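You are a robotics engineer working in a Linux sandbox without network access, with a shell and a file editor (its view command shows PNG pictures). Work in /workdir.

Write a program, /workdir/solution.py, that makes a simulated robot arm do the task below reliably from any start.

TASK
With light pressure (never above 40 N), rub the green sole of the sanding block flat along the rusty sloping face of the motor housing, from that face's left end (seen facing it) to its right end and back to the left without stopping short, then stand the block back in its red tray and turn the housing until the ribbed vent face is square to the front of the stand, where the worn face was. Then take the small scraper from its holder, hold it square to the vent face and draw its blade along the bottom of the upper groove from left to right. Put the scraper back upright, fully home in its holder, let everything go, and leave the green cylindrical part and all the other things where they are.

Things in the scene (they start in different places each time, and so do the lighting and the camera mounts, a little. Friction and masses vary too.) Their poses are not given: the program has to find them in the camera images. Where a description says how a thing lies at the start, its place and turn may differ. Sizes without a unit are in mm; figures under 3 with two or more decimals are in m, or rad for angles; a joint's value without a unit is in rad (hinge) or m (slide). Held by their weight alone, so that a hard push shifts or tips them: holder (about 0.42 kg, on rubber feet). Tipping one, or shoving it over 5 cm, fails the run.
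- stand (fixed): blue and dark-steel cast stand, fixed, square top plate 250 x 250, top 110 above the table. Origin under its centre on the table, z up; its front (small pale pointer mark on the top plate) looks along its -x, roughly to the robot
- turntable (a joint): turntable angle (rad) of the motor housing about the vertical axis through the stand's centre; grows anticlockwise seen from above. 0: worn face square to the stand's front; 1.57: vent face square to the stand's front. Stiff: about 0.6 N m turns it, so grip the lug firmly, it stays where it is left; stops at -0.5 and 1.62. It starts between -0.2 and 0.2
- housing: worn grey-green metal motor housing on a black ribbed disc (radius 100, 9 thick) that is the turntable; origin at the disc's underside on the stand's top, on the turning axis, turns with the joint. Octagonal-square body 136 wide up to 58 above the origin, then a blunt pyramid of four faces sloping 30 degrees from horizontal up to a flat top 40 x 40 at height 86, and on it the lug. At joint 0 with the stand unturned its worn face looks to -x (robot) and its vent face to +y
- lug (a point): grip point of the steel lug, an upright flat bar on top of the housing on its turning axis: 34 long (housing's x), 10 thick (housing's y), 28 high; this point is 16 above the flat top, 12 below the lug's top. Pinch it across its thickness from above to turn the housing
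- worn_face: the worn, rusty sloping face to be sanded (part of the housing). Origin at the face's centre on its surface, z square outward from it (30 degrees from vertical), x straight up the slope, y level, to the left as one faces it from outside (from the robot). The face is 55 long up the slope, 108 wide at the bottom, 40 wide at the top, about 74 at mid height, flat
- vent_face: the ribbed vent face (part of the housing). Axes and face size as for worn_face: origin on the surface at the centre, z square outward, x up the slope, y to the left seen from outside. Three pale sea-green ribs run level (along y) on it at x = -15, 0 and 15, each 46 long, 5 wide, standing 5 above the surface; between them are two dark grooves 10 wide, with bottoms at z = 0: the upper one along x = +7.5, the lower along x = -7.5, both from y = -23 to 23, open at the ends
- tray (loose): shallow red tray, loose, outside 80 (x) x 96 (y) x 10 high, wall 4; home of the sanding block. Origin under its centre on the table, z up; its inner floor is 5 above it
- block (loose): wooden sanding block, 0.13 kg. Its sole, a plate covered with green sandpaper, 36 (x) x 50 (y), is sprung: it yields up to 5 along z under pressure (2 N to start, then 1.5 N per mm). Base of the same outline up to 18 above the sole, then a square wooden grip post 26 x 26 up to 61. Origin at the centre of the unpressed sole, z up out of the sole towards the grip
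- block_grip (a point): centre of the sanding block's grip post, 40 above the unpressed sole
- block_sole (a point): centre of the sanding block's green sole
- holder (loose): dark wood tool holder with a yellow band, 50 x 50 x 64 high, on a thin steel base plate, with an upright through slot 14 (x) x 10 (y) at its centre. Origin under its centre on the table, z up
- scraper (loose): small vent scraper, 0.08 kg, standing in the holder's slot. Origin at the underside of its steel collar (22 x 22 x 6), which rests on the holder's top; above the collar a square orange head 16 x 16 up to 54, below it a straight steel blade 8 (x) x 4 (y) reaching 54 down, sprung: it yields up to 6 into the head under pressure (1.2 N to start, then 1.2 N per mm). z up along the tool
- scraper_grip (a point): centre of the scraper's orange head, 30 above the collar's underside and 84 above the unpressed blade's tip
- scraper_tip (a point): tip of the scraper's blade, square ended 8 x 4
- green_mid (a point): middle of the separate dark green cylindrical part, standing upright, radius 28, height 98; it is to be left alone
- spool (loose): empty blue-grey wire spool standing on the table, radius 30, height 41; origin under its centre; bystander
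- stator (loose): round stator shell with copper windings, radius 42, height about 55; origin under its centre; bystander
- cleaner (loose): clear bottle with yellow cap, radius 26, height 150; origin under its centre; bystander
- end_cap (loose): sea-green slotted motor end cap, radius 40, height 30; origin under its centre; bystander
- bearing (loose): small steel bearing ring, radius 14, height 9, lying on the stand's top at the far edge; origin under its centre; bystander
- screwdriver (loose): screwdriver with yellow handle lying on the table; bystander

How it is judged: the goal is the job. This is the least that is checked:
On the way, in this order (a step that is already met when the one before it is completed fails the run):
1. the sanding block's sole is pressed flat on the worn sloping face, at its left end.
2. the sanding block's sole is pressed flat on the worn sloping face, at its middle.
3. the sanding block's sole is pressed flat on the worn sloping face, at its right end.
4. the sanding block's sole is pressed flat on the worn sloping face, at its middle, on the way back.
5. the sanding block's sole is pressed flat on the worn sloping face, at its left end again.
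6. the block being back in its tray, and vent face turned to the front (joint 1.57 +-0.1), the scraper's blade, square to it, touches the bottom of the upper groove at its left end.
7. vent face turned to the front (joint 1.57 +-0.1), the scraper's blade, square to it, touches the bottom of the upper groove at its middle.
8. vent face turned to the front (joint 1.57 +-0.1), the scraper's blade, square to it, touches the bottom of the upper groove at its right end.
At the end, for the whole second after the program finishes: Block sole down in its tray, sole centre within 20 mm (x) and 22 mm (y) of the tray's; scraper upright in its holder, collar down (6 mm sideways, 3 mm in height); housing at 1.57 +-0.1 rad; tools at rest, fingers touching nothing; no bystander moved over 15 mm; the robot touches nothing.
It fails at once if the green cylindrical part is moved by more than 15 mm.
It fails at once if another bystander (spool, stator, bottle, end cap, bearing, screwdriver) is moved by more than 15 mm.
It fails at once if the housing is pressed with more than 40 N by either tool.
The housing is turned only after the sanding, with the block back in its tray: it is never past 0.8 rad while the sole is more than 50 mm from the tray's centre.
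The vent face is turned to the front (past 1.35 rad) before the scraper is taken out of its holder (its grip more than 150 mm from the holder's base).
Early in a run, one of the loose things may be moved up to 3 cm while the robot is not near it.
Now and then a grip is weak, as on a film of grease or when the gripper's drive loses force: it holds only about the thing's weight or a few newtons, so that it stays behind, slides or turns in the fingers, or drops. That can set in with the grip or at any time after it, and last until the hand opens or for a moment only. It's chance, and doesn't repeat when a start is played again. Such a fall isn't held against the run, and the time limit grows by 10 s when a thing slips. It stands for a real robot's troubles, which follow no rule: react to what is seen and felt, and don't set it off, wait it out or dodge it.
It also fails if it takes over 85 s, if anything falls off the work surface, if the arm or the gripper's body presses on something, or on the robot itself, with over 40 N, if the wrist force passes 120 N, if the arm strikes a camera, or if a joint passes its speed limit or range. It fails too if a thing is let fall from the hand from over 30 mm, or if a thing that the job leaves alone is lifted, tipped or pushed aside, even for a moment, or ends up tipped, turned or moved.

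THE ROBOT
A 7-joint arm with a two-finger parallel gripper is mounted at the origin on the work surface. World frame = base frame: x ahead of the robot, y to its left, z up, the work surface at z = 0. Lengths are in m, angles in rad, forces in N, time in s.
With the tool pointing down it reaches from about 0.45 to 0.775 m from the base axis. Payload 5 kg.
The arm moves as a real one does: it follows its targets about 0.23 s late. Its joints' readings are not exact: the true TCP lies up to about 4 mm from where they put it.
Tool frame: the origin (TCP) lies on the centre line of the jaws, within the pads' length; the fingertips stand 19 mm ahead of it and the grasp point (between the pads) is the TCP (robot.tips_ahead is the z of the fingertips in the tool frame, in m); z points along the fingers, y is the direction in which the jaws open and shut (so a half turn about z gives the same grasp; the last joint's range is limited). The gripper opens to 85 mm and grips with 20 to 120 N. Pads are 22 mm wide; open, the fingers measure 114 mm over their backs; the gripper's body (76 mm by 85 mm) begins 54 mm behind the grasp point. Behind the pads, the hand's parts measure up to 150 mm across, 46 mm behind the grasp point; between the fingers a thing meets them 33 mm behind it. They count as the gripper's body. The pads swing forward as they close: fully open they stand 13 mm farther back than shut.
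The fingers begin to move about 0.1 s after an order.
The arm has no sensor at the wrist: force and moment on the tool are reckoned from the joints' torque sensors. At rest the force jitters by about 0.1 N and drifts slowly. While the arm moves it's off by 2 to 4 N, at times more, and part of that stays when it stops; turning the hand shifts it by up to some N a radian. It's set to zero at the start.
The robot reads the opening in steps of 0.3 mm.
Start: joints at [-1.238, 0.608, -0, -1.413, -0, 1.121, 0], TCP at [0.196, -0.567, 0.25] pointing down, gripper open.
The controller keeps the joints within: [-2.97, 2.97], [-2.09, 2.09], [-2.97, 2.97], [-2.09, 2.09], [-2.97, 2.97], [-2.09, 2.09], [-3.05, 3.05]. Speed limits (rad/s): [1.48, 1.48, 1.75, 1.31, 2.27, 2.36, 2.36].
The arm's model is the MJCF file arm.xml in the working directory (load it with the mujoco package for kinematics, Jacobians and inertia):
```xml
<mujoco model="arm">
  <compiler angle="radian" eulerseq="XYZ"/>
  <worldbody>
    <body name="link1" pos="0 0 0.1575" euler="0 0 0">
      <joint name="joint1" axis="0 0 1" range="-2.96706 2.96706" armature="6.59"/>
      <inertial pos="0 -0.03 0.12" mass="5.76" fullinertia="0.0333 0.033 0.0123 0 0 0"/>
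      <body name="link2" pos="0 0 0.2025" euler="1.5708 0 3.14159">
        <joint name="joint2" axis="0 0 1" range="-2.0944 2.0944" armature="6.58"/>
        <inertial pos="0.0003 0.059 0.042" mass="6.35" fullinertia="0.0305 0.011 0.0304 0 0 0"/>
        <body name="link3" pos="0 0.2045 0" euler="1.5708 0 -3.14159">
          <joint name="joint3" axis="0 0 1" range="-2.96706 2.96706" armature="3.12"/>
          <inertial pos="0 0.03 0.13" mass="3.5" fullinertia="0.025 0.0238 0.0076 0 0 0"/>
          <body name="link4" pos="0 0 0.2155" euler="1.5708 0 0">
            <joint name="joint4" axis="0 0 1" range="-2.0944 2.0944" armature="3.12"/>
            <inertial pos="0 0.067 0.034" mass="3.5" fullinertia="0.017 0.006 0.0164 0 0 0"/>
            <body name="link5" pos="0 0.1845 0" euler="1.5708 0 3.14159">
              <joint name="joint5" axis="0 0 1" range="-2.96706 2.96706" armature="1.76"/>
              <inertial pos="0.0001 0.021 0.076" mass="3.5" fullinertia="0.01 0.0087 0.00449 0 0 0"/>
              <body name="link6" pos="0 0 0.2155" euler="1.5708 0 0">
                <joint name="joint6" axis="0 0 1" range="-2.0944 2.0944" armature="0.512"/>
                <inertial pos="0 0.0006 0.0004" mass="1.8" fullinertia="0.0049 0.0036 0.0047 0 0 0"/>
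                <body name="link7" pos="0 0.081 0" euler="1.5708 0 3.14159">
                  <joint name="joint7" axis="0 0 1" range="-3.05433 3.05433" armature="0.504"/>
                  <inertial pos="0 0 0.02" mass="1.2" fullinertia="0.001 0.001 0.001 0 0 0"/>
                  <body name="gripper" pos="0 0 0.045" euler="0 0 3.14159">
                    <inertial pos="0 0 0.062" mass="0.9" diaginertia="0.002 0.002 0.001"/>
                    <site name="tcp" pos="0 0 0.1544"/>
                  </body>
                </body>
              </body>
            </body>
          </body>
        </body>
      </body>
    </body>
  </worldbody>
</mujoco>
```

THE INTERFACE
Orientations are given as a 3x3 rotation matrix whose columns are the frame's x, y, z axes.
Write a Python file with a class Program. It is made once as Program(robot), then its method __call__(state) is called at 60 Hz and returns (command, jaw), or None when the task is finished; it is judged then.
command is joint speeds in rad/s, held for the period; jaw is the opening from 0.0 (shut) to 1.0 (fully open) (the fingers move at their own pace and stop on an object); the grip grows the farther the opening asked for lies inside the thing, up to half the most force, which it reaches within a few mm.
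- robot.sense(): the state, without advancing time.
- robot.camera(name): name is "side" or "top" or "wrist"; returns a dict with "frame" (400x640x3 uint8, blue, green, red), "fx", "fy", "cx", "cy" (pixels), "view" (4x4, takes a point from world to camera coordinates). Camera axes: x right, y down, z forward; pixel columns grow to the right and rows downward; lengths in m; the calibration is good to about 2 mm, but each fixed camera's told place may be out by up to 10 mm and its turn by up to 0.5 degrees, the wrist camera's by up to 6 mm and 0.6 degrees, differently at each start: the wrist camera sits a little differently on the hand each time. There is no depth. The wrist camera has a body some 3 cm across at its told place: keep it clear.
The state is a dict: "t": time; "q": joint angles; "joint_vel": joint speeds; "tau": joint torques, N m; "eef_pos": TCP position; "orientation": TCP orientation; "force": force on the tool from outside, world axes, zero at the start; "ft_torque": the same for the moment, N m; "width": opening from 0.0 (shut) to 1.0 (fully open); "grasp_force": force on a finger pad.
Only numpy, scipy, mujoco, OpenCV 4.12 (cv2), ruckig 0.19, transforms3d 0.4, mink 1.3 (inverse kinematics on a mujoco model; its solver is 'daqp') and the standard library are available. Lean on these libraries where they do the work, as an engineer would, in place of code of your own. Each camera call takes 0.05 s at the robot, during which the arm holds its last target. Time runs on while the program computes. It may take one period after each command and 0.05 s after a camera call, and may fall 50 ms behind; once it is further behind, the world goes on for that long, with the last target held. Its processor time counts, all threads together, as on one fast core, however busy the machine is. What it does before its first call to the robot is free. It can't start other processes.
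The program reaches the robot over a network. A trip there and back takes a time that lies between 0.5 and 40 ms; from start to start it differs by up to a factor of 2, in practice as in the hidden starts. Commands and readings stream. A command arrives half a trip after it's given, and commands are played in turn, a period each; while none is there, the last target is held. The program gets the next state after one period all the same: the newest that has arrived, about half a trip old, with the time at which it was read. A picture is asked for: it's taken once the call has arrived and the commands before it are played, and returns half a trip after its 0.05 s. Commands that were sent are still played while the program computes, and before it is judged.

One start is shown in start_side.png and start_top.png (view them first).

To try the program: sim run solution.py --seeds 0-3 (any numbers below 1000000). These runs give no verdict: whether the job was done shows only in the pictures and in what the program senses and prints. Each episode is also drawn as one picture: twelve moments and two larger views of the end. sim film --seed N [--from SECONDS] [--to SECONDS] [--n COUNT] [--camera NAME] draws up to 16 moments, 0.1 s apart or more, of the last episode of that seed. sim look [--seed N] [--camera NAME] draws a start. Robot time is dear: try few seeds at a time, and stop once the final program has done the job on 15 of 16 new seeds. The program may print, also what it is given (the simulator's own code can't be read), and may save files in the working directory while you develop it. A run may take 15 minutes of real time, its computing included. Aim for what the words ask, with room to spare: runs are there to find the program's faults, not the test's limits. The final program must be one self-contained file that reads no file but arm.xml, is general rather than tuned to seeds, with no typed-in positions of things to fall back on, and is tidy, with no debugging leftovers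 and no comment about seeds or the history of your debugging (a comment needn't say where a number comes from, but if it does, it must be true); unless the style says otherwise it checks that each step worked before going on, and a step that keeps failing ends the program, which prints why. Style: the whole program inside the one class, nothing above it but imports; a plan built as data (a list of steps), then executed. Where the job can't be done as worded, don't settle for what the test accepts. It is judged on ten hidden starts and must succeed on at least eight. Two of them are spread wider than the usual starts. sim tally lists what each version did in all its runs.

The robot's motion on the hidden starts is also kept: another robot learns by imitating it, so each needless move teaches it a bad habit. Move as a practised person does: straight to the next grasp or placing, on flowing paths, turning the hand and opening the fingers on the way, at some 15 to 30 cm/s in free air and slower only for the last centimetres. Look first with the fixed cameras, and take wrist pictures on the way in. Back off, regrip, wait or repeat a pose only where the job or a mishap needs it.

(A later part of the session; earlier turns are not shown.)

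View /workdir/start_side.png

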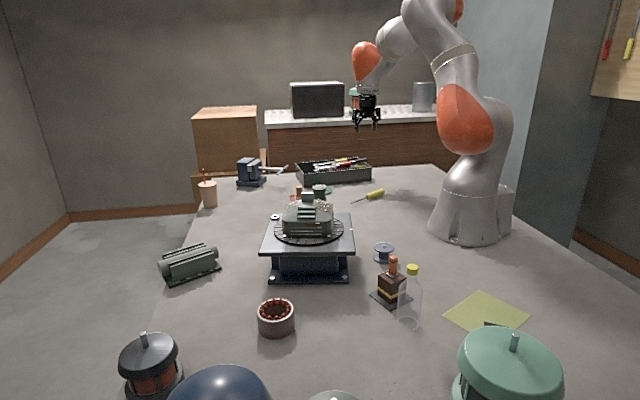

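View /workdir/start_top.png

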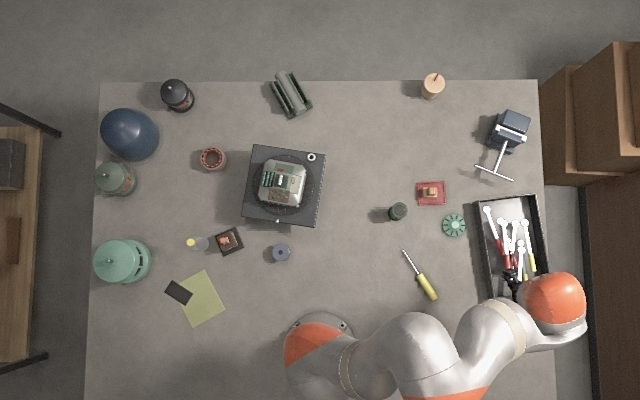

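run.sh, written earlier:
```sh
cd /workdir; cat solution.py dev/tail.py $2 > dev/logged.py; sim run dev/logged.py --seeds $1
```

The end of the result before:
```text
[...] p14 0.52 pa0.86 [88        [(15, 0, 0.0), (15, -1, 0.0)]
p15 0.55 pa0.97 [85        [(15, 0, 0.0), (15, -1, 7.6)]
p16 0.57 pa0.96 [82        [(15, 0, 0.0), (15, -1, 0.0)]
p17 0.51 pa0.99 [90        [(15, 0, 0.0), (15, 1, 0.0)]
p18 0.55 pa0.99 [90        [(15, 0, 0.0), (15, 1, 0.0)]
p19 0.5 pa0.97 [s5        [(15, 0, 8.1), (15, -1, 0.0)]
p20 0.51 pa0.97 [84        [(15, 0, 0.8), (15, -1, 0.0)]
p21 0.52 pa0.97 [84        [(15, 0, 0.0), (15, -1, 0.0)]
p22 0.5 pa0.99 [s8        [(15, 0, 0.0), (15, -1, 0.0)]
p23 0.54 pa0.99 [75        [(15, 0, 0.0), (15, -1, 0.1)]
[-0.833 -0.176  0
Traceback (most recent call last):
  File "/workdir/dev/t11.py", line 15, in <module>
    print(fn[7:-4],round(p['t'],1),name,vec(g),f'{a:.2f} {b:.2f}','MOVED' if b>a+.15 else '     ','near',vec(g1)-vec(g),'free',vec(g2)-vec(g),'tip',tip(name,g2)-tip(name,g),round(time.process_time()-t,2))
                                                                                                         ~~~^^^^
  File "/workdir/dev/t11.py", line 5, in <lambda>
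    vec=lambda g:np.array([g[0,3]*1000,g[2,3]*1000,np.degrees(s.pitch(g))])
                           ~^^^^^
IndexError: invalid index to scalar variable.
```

```bash
cd /workdir && cat -n solution.py | sed -n 1,520p
```

```bash
cd /workdir && cat -n solution.py | sed -n '520,$p'
```

```bash
cd /workdir && cat dev/run.sh dev/tail.py dev/t11.py dev/show.py dev/ed.py; ls data dev; sim tally
```

```text
     1	"""Sand the housing's worn face, turn the housing, scrape its vent groove, and put both tools back."""
     2	import time
     3	from collections import Counter, deque
     4	from types import SimpleNamespace
     5	
     6	import cv2
     7	import mink
     8	import mujoco
     9	import numpy as np
    10	from scipy.spatial import ConvexHull
    11	
    12	
    13	class Program:
    14	    """Steps are generators that advance one period per yield; pictures are worked on alongside.
    15	
    16	    Poses are 4x4 matrices. A tool's frame has its origin at its grip point and z up its handle.
    17	    The hand is steered by a 6-vector: position, tilt from straight down (2), and unwrapped yaw.
    18	    """
    19	
    20	    DT = 1 / 60
    21	    JOINT_SPEEDS = (1.48, 1.48, 1.75, 1.31, 2.27, 2.36, 2.36)
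    22	    CRUISE, SPIN = 0.27, 1.4            # m/s and rad/s in free air
    23	    OPENING = 0.085
    24	    STAND_TOP, LUG_TOP, TALLEST_BYSTANDER = 0.110, 0.224, 0.150
    25	    SLOPE = np.radians(30)
    26	    TRIES = 4
    27	    BYSTANDERS = {"green": (0.028, 0.098), "bottle": (0.026, 0.150), "stator": (0.042, 0.055)}  # radius, height
    28	    # How things look from above: height, rings of colour (inner and outer radius, redness, yellowness),
    29	    # the ring that is darker than the table, if any, and the ring of bare table around.
    30	    LOOKS = {
    31	        "stand": (0.12, [(0, 0.06, -0.03, 0.03), (0.105, 0.122, -0.02, -0.05)], (0.09, 0.12), (0.18, 0.2)),
    32	        "tray": (0.01, [(0, 0.014, 0.2, 0.1), (0.03, 0.04, 0.42, -0.02)], None, (0.066, 0.08)),
    33	        "stator": (0.05, [(0.021, 0.03, 0.28, 0.07), (0.03, 0.039, 0.2, 0.05)], (0, 0.016), (0.055, 0.07)),
    34	        "holder": (0.07, [(0, 0.012, 0.21, 0.09), (0.012, 0.024, 0.16, 0.06)], (0.018, 0.034), (0.05, 0.065)),
    35	        "green": (0.07, [(0, 0.016, -0.06, 0.02), (0.016, 0.027, -0.11, 0.05)], (0, 0.025), (0.04, 0.06)),
    36	        "bottle": (0.15, [(0, 0.011, 0.02, 0.3)], None, (0.024, 0.05))}
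    37	
    38	    class Mishap(Exception):
    39	        """A step did not work."""
    40	
    41	    def __init__(self, robot):
    42	        cv2.setNumThreads(1)
    43	        self.robot = robot
    44	        model = mujoco.MjModel.from_xml_path("arm.xml")
    45	        self.arm = mink.Configuration(model)
    46	        self.tcp_task = mink.FrameTask("tcp", "site", position_cost=1.0, orientation_cost=0.3)
    47	        self.elbow_task = mink.PostureTask(model, np.array([0, 0, 0.02, 0, 0, 0, 0]), gain=0.05)
    48	        self.elbow_task.set_target(np.zeros(7))
    49	        self.limits = [
    50	            mink.ConfigurationLimit(model, min_distance_from_limits=0.025),
    51	            mink.VelocityLimit(model, {f"joint{i + 1}": 0.85 * v for i, v in enumerate(self.JOINT_SPEEDS)})]
    52	
    53	        # The lead pose is smoothed over 0.4 s, and sent a little ahead to make up for half of the arm's lag.
    54	        window = np.hanning(25) / np.hanning(25).sum()
    55	        self.smoothing = window - 0.11 * np.gradient(window, self.DT)
    56	
    57	        worn = self.frame((-0.044, 0, 0.086 - 0.024 * np.tan(self.SLOPE)), (0, -self.SLOPE, 0))
    58	        vent = self.spun(-np.pi / 2) @ worn
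    59	        self.shapes = self.build_shapes(worn, vent)
    60	        # length: grip point to working end. seat: height of the grip point when at home, entry: depth of the home.
    61	        # quarters: quarter turns of the tool in the hand, with their cost; the scraper is held so that its
    62	        # blade's long side runs along the groove. track, ends: x and y of the stroke on the face.
    63	        # rests: ways to lie on its side, as quarter turns, tilt, and height of the grip point.
    64	        self.tools = {
    65	            "block": SimpleNamespace(
    66	                home="tray", thickness=0.026, length=0.040, seat=0.045, entry=0.0,
    67	                quarters={0: 0, 2: 0, 1: 4, 3: 4}, face=worn, track=0.0, ends=(0.032, -0.032, 0.032),
    68	                preload=2.0, spring=1500, squeeze=0.0022, rests=((0, 0.12, 0.0155), (1, 0.27, 0.018), (1, 0, 0.025))),
    69	            "scraper": SimpleNamespace(
    70	                home="holder", thickness=0.016, length=0.084, seat=0.094, entry=0.054,
    71	                quarters={1: 0, 3: 0}, face=vent, track=0.0075, ends=(0.024, -0.024),
    72	                preload=1.2, spring=1200, squeeze=0.003,
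    73	                rests=((0, 0.06, 0.0095), (1, 0.06, 0.0095), (0, -0.13, 0.015), (1, -0.16, 0.016)))}
    74	        self.plan = [
    75	            ("survey",),
    76	            ("take", "block"), ("rub", "block"), ("stow", "block"),
    77	            ("turn",),
    78	            ("take", "scraper"), ("rub", "scraper"), ("stow", "scraper"),
    79	            ("finish",)]
    80	
    81	        self.at = {}                    # world poses of the things found
    82	        self.posts = []                 # tall bystanders: (xy, radius, height)
    83	        self.held = None                # name of the tool in the hand
    84	        self.grip = self.quarter = None  # that tool's pose in the hand: self.grip @ self.quarter
    85	        self.slipped = False            # that pose is no longer the one it was grasped in
    86	        self.alarm = None               # trouble noticed by a looking job
    87	        self.last_had = None            # where the hand last had a tool
    88	        self.mount = None               # the hand in the wrist camera's frame: (told, true)
    89	        self.jaw = 1.0
    90	        self.forces = deque(maxlen=9)
    91	        self.state = self.steps = self.sight = self.lead = self.trail = None
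    92	
    93	    # ------------------------------------------------------------------ execution
    94	
    95	    def __call__(self, state):
    96	        deadline = time.process_time() + 0.008
    97	        self.state = state
    98	        self.forces.append(state["force"])
    99	        if self.steps is None:
   100	            self.arm.update(state["q"])
   101	            self.lead = self.steering(self.hand())
   102	            self.trail = deque([self.lead] * len(self.smoothing), maxlen=len(self.smoothing))
   103	            self.steps = self.execute()
   104	        if next(self.steps, "done") == "done":
   105	            return None
   106	        while self.sight and time.process_time() < deadline:
   107	            progress = next(self.sight, "done")
   108	            if progress == "done":
   109	                self.sight = None
   110	            if progress == "later":
   111	                break
   112	        self.trail.append(self.lead)
   113	        self.tcp_task.set_target(mink.SE3.from_matrix(self.pose(self.smoothing @ np.array(self.trail))))
   114	        speeds = mink.solve_ik(self.arm, [self.tcp_task, self.elbow_task], self.DT, "daqp", 1e-6, limits=self.limits)
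   115	        self.arm.integrate_inplace(speeds, self.DT)
   116	        return speeds, self.jaw
   117	
   118	    def execute(self):
   119	        """Work through the plan; a failed step is preceded by whatever mends the situation and tried again."""
   120	        todo, failures = deque(self.plan), Counter()
   121	        while todo:
   122	            step = todo.popleft()
   123	            try:
   124	                yield from getattr(self, step[0])(*step[1:])
   125	            except self.Mishap as why:
   126	                self.sight = self.alarm = None
   127	                failures[step] += 1
   128	                print(f"{self.state['t']:.1f} s, {' '.join(step)}: {why}")
   129	                if failures[step] >= self.TRIES:
   130	                    print("Giving up: this step keeps failing.")
   131	                    return
   132	                todo.extendleft(reversed(self.remedy(*step)))
   133	
   134	    @staticmethod
   135	    def remedy(action, *tool):
   136	        """The steps that lead on after a failure."""
   137	        actions = {"take": ("restore", "take"), "rub": ("restore", "take", "rub"), "stow": ("restore",)}
   138	        return [(name, *tool) for name in actions.get(action, (action,))]
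   139	
   140	    # ------------------------------------------------------------------ steps
   141	
   142	    def survey(self):
   143	        """Find everything roughly from above, and calibrate the wrist camera against the fingertips."""
   144	        yield from self.calibrate()
   145	        pic, places = self.picture("top"), {}
   146	        for name in self.LOOKS:
   147	            taken = [(xy, 0.14 if other == "stand" else 0.05) for other, xy in places.items()]
   148	            if (xy := self.spot(pic, name, taken)) is not None:
   149	                places[name] = xy
   150	        for name, height, spread, reach in (("stand", self.STAND_TOP, 0.6, 0.03), ("tray", 0, 0.8, 0.015),
   151	                                            ("holder", 0, 0.75, 0.015)):
   152	            if name not in places:
   153	                raise self.Mishap(f"the {name} is not to be seen from above")
   154	            guesses = [self.frame((*places[name], height), (0, 0, yaw)) for yaw in np.linspace(-spread, spread, 21)]
   155	            pose, _ = self.complete(self.fit(pic, name, guesses, reach, (0.02, 0.02, 1e-4, 1e-4, 1e-4, 0.1)))
   156	            self.at[name] = self.levelled(pose)
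   157	        self.at["housing"] = self.at["stand"]
   158	        for name, tool in self.tools.items():
   159	            self.at[name] = self.at[tool.home] @ self.frame((0, 0, tool.seat))
   160	        self.posts = [(places[name], *size) for name, size in self.BYSTANDERS.items() if name in places]
   161	
   162	    def take(self, name):
   163	        """Grasp a tool at its home and lift it clear."""
   164	        tool = self.tools[name]
   165	        self.last_had = self.at[name][:3, 3]
   166	        yield from self.grasp(name, *self.choose_grasp(name), 0.018, lambda wide: self.see_at_home(name, wide))
   167	        yield from self.move(self.raised(self.pose(self.lead), tool.entry + 0.015), 0.12)
   168	
   169	    def grasp(self, name, grip, quarter, play, look):
   170	        """Come down on a tool with some play between the fingers, looking at it on the way, and shut them."""
   171	        def above(height):
   172	            return lambda: self.raised(self.at[name] @ np.linalg.inv(grip @ quarter), height)
   173	
   174	        thickness = self.tools[name].thickness
   175	        self.open_to(thickness + play)
   176	        seen = self.watch(self.approach(look, above(0.05), name, 0.075))
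   177	        yield from self.travel(above(0.13))
   178	        yield from self.move(above(0.05), 0.16)
   179	        yield from self.require(seen, f"the {name} is not to be seen")
   180	        if (yield from self.descend([(above(0.015), 0.1), (above(0), 0.06)], 12)):
   181	            yield from self.move(above(0.05), 0.1)
   182	            raise self.Mishap("the fingers met something on the way down")
   183	        yield from self.close(thickness, above(0.05))
   184	        self.held, self.quarter, self.slipped = name, quarter, False
   185	        grip = np.linalg.inv(self.hand()) @ self.at[name] @ quarter.T
   186	        self.grip = self.gripped(grip[0, 3], grip[2, 3], self.pitch(grip))
   187	
   188	    def rub(self, name):
   189	        """Press the tool's working end on its face and draw it from end to end."""
   190	        tool, first, last = self.tools[name], self.tools[name].ends[0], self.tools[name].ends[-1]
   191	
   192	        def spot(y, height):
   193	            return lambda: (self.at["housing"] @ tool.face @ self.frame((tool.track, y, height + tool.length))
   194	                            @ np.linalg.inv(self.grip))
   195	
   196	        def check_grip(pic):
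   197	            if not (yield from self.see_grip(pic)) or self.slipped:
   198	                self.alarm = f"the {name} has slipped in the fingers"
   199	            return True
   200	
   201	        def view(wide):
   202	            pic = self.picture()
   203	            yield from check_grip(pic)
   204	            if self.state["grasp_force"] < 40:
   205	                self.alarm = "the grip has gone weak"
   206	            return (yield from self.see_housing(pic, 0.3 if wide else 0.04))
   207	
   208	        seen = self.watch(self.after(0.3, lambda: check_grip(self.picture())),
   209	                          self.approach(view, spot(first, 0.022), "housing", 0.055))
   210	        yield from self.travel(spot(first, 0.06))
   211	        yield from self.move(spot(first, 0.022), 0.09)
   212	        yield from self.require(seen, "the housing is not to be seen")
   213	        try:
   214	            yield from self.stroke(tool, spot)
   215	        except self.Mishap:
   216	            self.halt()
   217	            self.slipped = True
   218	            yield from self.move(self.shifted(self.pose(self.lead), 0.04 * self.normal(tool)), 0.08)
   219	            raise
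   220	        seen = self.watch(self.after(0.3, lambda: check_grip(self.picture())))
   221	        yield from self.move(spot(last, 0.015)(), 0.07)
   222	        yield from self.move(spot(last, 0.06)(), 0.13)
   223	        yield from self.require(seen, f"the {name} is not to be seen")
   224	
   225	    def stroke(self, tool, spot):
   226	        """Touch down at the first end, then sweep, trimming the depth by the force felt."""
   227	        normal, wanted = self.normal(tool), tool.preload + tool.spring * tool.squeeze
   228	        y, depth, free, felt = tool.ends[0], tool.squeeze, deque([self.force()], maxlen=18), []
   229	        surface = spot(y, 0)()[:3, 3]
   230	
   231	        def height():
   232	            return (self.state["eef_pos"] - surface) @ normal
   233	
   234	        def push(periods=9):
   235	            return self.force(periods) - np.mean(free, axis=0)
   236	
   237	        def pressed():
   238	            if height() > 0.005:
   239	                free.append(self.state["force"])
   240	            return push(4) @ normal > (wanted + 2 if height() < 0.005 else 10)
   241	
   242	        def trim():
   243	            nonlocal depth
   244	            felt.append(push() @ normal)
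   245	            error = wanted - felt[-1]
   246	            depth += self.DT * 1.6 / tool.spring * np.clip(error - np.clip(error, -0.7, 0.7), -6, 3)
   247	            if abs(depth - tool.squeeze) > 0.0035:
   248	                raise self.Mishap("the face is not felt where it was seen")
   249	            if np.linalg.norm(push(4)) > 18:
   250	                raise self.Mishap("the tool meets too much resistance")
   251	
   252	        if ((yield from self.move(spot(y, 0.008), 0.05, pressed)) or (yield from self.move(spot(y, -depth), 0.02, pressed))
   253	                or (yield from self.settle(0.0005, pressed))):
   254	            depth = -height() - 1 / tool.spring
   255	        trim()
< truncated lines 256-279 >
   280	
   281	        def view(wide):
   282	            pic = self.picture()
   283	            self.slipped |= not (yield from self.see_grip(pic))
   284	            return (yield from self.see_home(pic, tool.home, wide))
   285	
   286	        hover = tool.entry + 0.025
   287	        seen = self.watch(self.approach(view, above(hover), tool.home, 0.06))
   288	        yield from self.travel(above(hover + 0.06))
   289	        yield from self.move(above(hover), 0.13)
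   290	        yield from self.require(seen, f"the {tool.home} is not to be seen")
   291	        margin, beyond, creep = (0.016, 0.014, 0.018) if self.slipped else (0.005, 0.0, 0.025)
   292	        for aside in (0, 0.004, -0.004, 0.008, -0.008) if tool.entry else (0,):
   293	            legs = [(above(tool.entry + margin, aside), 0.07)]
   294	            if tool.entry:
   295	                legs += [(above(tool.entry - margin - 0.004, aside), 0.025), (above(margin, aside), 0.07)]
   296	            yield from self.descend(legs + [(above(-beyond, aside), creep)], 5)
   297	            if self.state["eef_pos"][2] - above(0)()[2, 3] < margin + 0.002:
   298	                break
   299	            yield from self.move(above(tool.entry + margin, aside), 0.08)
   300	            yield from self.settle(0.003)
   301	        else:
   302	            self.slipped = True
   303	            raise self.Mishap(f"the {name} does not go into the {tool.home}")
   304	        self.held = None
   305	        self.at[name] = self.at[tool.home] @ self.frame((0, 0, tool.seat)) @ turn
   306	        yield from self.release(tool.thickness + 0.018)
   307	        start = self.pose(self.lead)
   308	        seen = self.watch(self.after(0.5, lambda: self.see_at_home(name, self.slipped)))
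   309	        yield from self.move(self.raised(start, 0.04), 0.14)
   310	        yield from self.move(self.raised(start, 0.13), 0.2)
   311	        yield from self.require(seen, f"the {name} is not seen standing in the {tool.home}")
   312	
   313	    def restore(self, name):
   314	        """Get a tool back into its home, from the hand or from wherever it fell."""
   315	        if not self.held:
   316	            if (yield from self.find(name)):
   317	                return
   318	            yield from self.grasp(name, *self.choose_rescue(name), 0.03, lambda wide: self.see_fallen(name))
   319	            self.slipped = True
   320	            yield from self.move(self.raised(self.pose(self.lead), 0.08), 0.12)
   321	        yield from self.stow(name)
   322	
   323	    def find(self, name):
   324	        """Look for a tool that is not in the hand. True if it stands in its home."""
   325	        tool = self.tools[name]
   326	        home = self.at[tool.home][:3, 3]
   327	        self.open_to(tool.thickness + 0.03)
   328	        if np.linalg.norm((self.lead[:3] - home)[:2]) < 0.06:
   329	            yield from self.move(self.raised(self.pose(self.lead), max(tool.seat + 0.1 - self.lead[2], 0)), 0.2)
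   330	            yield from self.settle(0.003)
   331	            if self.complete(self.see_at_home(name, True)):
   332	                return True
   333	        radius, angle = np.hypot(*self.last_had[:2]), np.arctan2(*self.last_had[1::-1])
   334	        for out, lean in ((-0.03, 0.0), (-0.03, 0.35), (0.08, -0.2)):
   335	            reach = np.clip(radius + out, 0.45, 0.72)
   336	            lookout = self.spun(angle) @ self.frame((reach, 0, 0.34), (0, lean, 0)) @ np.diag([1.0, -1, -1, 1])
   337	            yield from self.travel(lambda: lookout)
   338	            yield from self.settle(0.003)
   339	            if self.complete(self.see_at_home(name, True)):
   340	                return True
   341	            if self.complete(self.see_anywhere(name)):
   342	                return False
   343	        raise self.Mishap(f"the {name} is nowhere to be seen")
   344	
   345	    def turn(self):
   346	        """Pinch the lug and turn the vent face to the stand's front."""
   347	        def above(height):
   348	            return lambda: self.at["housing"] @ self.frame((0, 0, 0.109 + height), (np.pi, 0, 0))
   349	
   350	        def left_to_turn():
   351	            return self.wrapped(self.yaw(self.at["stand"]) + np.pi / 2 - self.yaw(self.at["housing"]))
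   352	
   353	        self.open_to(0.036)
   354	        seen = self.watch(self.approach(lambda wide: self.see_housing(self.picture(), 0.3 if wide else 0.04),
   355	                                        above(0.035), "housing", 0.05))
   356	        yield from self.travel(above(0.06))
   357	        yield from self.move(above(0.035), 0.1)
   358	        yield from self.require(seen, "the housing is not to be seen")
   359	        if (yield from self.descend([(above(0), 0.07)], 12)):
   360	            yield from self.move(above(0.05), 0.1)
   361	            raise self.Mishap("the fingers met something on the way down")
   362	        yield from self.close(0.010, above(0.05))
   363	
   364	        lug, start = self.at["housing"], self.lead[5]
   365	        goal = start + left_to_turn()
   366	
   367	        def follow():
   368	            self.at["housing"] = lug @ self.spun(self.wrapped(self.yaw(self.hand()) - start))
   369	
   370	        def measure_lag():
   371	            nonlocal goal
   372	            while goal - self.lead[5] > 0.05:
   373	                yield "later"
   374	            follow()
   375	            pic = self.picture()
   376	            if (yield from self.see_housing(pic, 0.2)):
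   377	                goal += np.clip(self.wrapped(self.yaw(pic["hand"]) + left_to_turn() - goal), -0.1, 0.2)
   378	            return True
   379	
   380	        self.watch(measure_lag())
   381	        rest, pried = self.force(), False
   382	        while (self.sight or abs(self.wrapped(goal - self.yaw(self.hand()))) > 0.006) and not pried:
   383	            self.lead = self.lead + [0, 0, 0, 0, 0, np.clip(goal - self.lead[5], -self.DT, self.DT)]
   384	            pried = self.width() > 0.018 or np.linalg.norm(self.force() - rest) > 60
   385	            yield
   386	        self.sight = None
   387	        self.halt()
   388	        follow()
   389	        yield from self.release(0.036)
   390	        seen = self.watch(self.after(0.35, lambda: self.see_housing(self.picture(), 0.6 if pried else 0.15)))
   391	        yield from self.move(self.raised(self.pose(self.lead), 0.05), 0.12)
   392	        yield from self.require(seen, "the housing is not to be seen")
   393	        if abs(left_to_turn()) > 0.05:
   394	            raise self.Mishap(f"the housing is {left_to_turn():.2f} rad short of square")
   395	
   396	    def finish(self):
   397	        yield from self.settle(0.002)
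   398	
   399	    # ------------------------------------------------------------------ choosing grasps
   400	
   401	    def choose_grasp(self, name):
   402	        """The cheapest grasp that can be reached both at the tool and at its face.
   403	
   404	        The hand is pitched against the tool, so that it stands more upright on the sloping face.
   405	        """
   406	        tool = self.tools[name]
   407	        work = self.at["housing"] @ tool.face @ self.frame((tool.track, 0, tool.length + 0.03))
   408	        options = []
   409	        for pitch in np.radians([15, 22, 30]):
   410	            grip = self.frame(rotvec=(0, pitch, 0)) @ self.frame((0, 0, 0.003), (np.pi, 0, 0))
   411	            for turns, cost in tool.quarters.items():
   412	                quarter = self.spun(turns * np.pi / 2)
   413	                there, at_work = self.at[name] @ np.linalg.inv(grip @ quarter), work @ np.linalg.inv(grip)
   414	                yaws = [self.lead[5], self.steering(there)[5], self.steering(at_work)[5]]
   415	                cost += 4 * pitch + 0.5 * np.abs(np.diff(yaws)) @ (1, 2) + self.awkwardness(there, name) + self.strain(at_work)
   416	                options.append((cost, grip, quarter))
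   417	        return min(options, key=lambda option: option[0])[1:]
   418	
   419	    def choose_rescue(self, name):
   420	        """The cheapest grasp of a fallen tool that keeps the fingertips off the ground and lets it be stood up."""
   421	        ground = self.apply(self.at[name], self.shapes[name].points)[:, 2].min()
   422	        options = []
   423	        for pitch in np.radians(np.arange(15, 70, 10)):
   424	            for turns in range(4):
   425	                quarter = self.spun(turns * np.pi / 2)
   426	                there = self.at[name] @ np.linalg.inv(self.gripped(0, 0, pitch) @ self.frame((0, 0, -0.004)) @ quarter)
   427	                tips = self.apply(there, self.rect(11, 15, 19))[:, 2].min()
   428	                there = self.raised(there, max(ground + 0.003 - tips, 0))
   429	                grip = np.linalg.inv(there) @ self.at[name] @ quarter.T
   430	                if there[2, 2] < -0.55 and abs(there[2, 1]) < 0.4:
   431	                    cost = self.awkwardness(there, name) + self.choose_placing(name, grip, quarter)[0] + pitch - 2 * there[2, 2]
   432	                    options.append((cost, grip, quarter))
   433	        cost, grip, quarter = min(options, key=lambda option: option[0], default=(np.inf, None, None))
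   434	        if cost > 45:
   435	            raise self.Mishap(f"the {name} lies where it cannot be picked up and stood upright")
   436	        return grip, quarter
   437	
   438	    def choose_placing(self, name, grip, quarter):
   439	        """The cheapest way round for a tool to go into its home: (cost, turn)."""
   440	        tool, options = self.tools[name], []
   441	        for turns in range(4):
   442	            turn = self.spun(turns * np.pi / 2)
   443	            there = self.at[tool.home] @ self.frame((0, 0, tool.seat)) @ turn @ np.linalg.inv(grip @ quarter)
   444	            crosswise = turns % 2 * (30 if tool.entry else 4)
   445	            options.append((self.awkwardness(there, name) + abs(self.steering(there)[5] - self.lead[5]) + crosswise, turn))
   446	        return min(options, key=lambda option: option[0])
   447	
   448	    def awkwardness(self, hand, name):
   449	        """Cost of a hand pose: for being hard to reach, and for coming close to other things."""
   450	        fingers, body = (self.apply(hand, self.shapes[part]) for part in ("fingers", "hand"))
   451	        points, axis = np.vstack([fingers, body]), self.at["stand"][:2, 3]
   452	        plate = np.abs(self.apply(np.linalg.inv(self.at["stand"]), points)[:, :2]).max(axis=1) - 0.125
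   453	        on_stand = hand[2, 3] > self.STAND_TOP + 0.01
   454	        gaps = [body[:, 2], np.maximum(plate, points[:, 2] - self.STAND_TOP)[len(fingers) * on_stand:]]
   455	        others = [(self.at[other][:2, 3], 0.03, self.at[other][2, 3] + 0.025) for other in self.tools if other != name]
   456	        for xy, radius, height in [(axis, 0.08, 0.172), (axis, 0.03, self.LUG_TOP), *others, *self.posts]:
   457	            gaps.append(np.maximum(np.linalg.norm(points[:, :2] - xy, axis=1) - radius, points[:, 2] - height))
   458	        gap = min(map(np.min, gaps))
   459	        return (max(self.strain(hand), self.strain(self.raised(hand, 0.15)))
   460	                + np.interp(gap, (-0.05, 0.005, 0.015, 0.035), (100, 20, 4, 0)))
   461	
   462	    def strain(self, hand):
   463	        """Cost of a hand pose near the limits of the elbow or of the last joint."""
   464	        wrist = hand[:3, 3] - 0.2804 * hand[:3, 2]
   465	        span = np.linalg.norm(wrist - (0, 0, 0.36))
   466	        twist = abs(self.steering(hand)[5] - np.arctan2(wrist[1], wrist[0]))
   467	        return (np.interp(span, (0.3, 0.42, 0.44, 0.785, 0.81, 0.9), (150, 30, 0, 0, 30, 150))
   468	                + np.interp(twist, (2.75, 3.0), (0, 40)))
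   469	
   470	    # ------------------------------------------------------------------ motion
   471	
   472	    def move(self, goal, speed, stop=None):
   473	        """Lead the hand straight to a goal (a pose, or a function giving it). True if stop() cut the move short."""
   474	        while True:
   475	            arrived = self.advance(self.steering(goal() if callable(goal) else goal), speed)
   476	            yield
   477	            self.check_held()
   478	            if stop and stop():
   479	                self.halt()
   480	                return True
   481	            if arrived:
   482	                return False
   483	
   484	    def advance(self, goal, speed):
   485	        gap = goal - self.lead
   486	        duration = max(np.linalg.norm(gap[:3]) / speed, np.linalg.norm(gap[3:]) / self.SPIN, self.DT)
   487	        self.lead = self.lead + gap * self.DT / duration
   488	        return duration <= self.DT
   489	
   490	    def travel(self, goal):
   491	        """Swing about the base to a goal, over the tallest things on the way, turning the hand meanwhile."""
   492	        start, end = self.lead, self.steering(goal())
   493	        share = np.linspace(0, 1, 25)
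   494	        path = start + np.outer(share, end - start)
   495	        radius, angle = (np.interp(share, (0, 1), [f(p[1], p[0]) for p in (start, end)]) for f in (np.hypot, np.arctan2))
   496	        path[:, 0], path[:, 1] = radius * np.cos(angle), radius * np.sin(angle)
   497	        if np.linalg.norm(end[:2] - start[:2]) > 0.05 or abs(end[5] - start[5]) > 0.6:
   498	            off_axis = np.linalg.norm(path[:, :2] - self.at["stand"][:2, 3], axis=1)
   499	            floor = np.interp(off_axis, (0.06, 0.16, 0.2), (self.LUG_TOP, 0.185, self.TALLEST_BYSTANDER))
   500	            hang = self.tools[self.held].length + 0.005 if self.held else 0.019
   501	            heights = np.maximum(path[:, 2], floor + hang + 0.015)
   502	            corners = np.sort(ConvexHull(np.c_[np.r_[share, 0, 1], np.r_[heights, -1, -1]]).vertices)[:-2]
   503	            path[:, 2] = np.interp(share, share[corners], heights[corners])
   504	        path, share = np.vstack([start, path, end]), np.r_[0, share, 1]
   505	        legs = np.diff(path, axis=0)
   506	        times = np.r_[0, np.cumsum(np.maximum(np.linalg.norm(legs[:, :3], axis=1) / self.CRUISE,
   507	                                              np.linalg.norm(legs[:, 3:], axis=1) / self.SPIN) + 1e-9)]
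   508	        for now in np.arange(self.DT, times[-1] + self.DT, self.DT):
   509	            revision = self.steering(goal(), end[5]) - end
   510	            point = np.array([np.interp(now, times, column) for column in path.T])
   511	            self.advance(point + np.interp(now, times, share) * revision, 1.15 * self.CRUISE)
   512	            yield
   513	            self.check_held()
   514	
   515	    def descend(self, legs, limit):
   516	        """Go down by legs of (goal, speed). True if stopped by a force above the limit."""
   517	        free = deque([self.force()[2]], maxlen=30)
   518	
   519	        def blocked():
   520	            rise = self.force(3)[2] - np.median(free)
```

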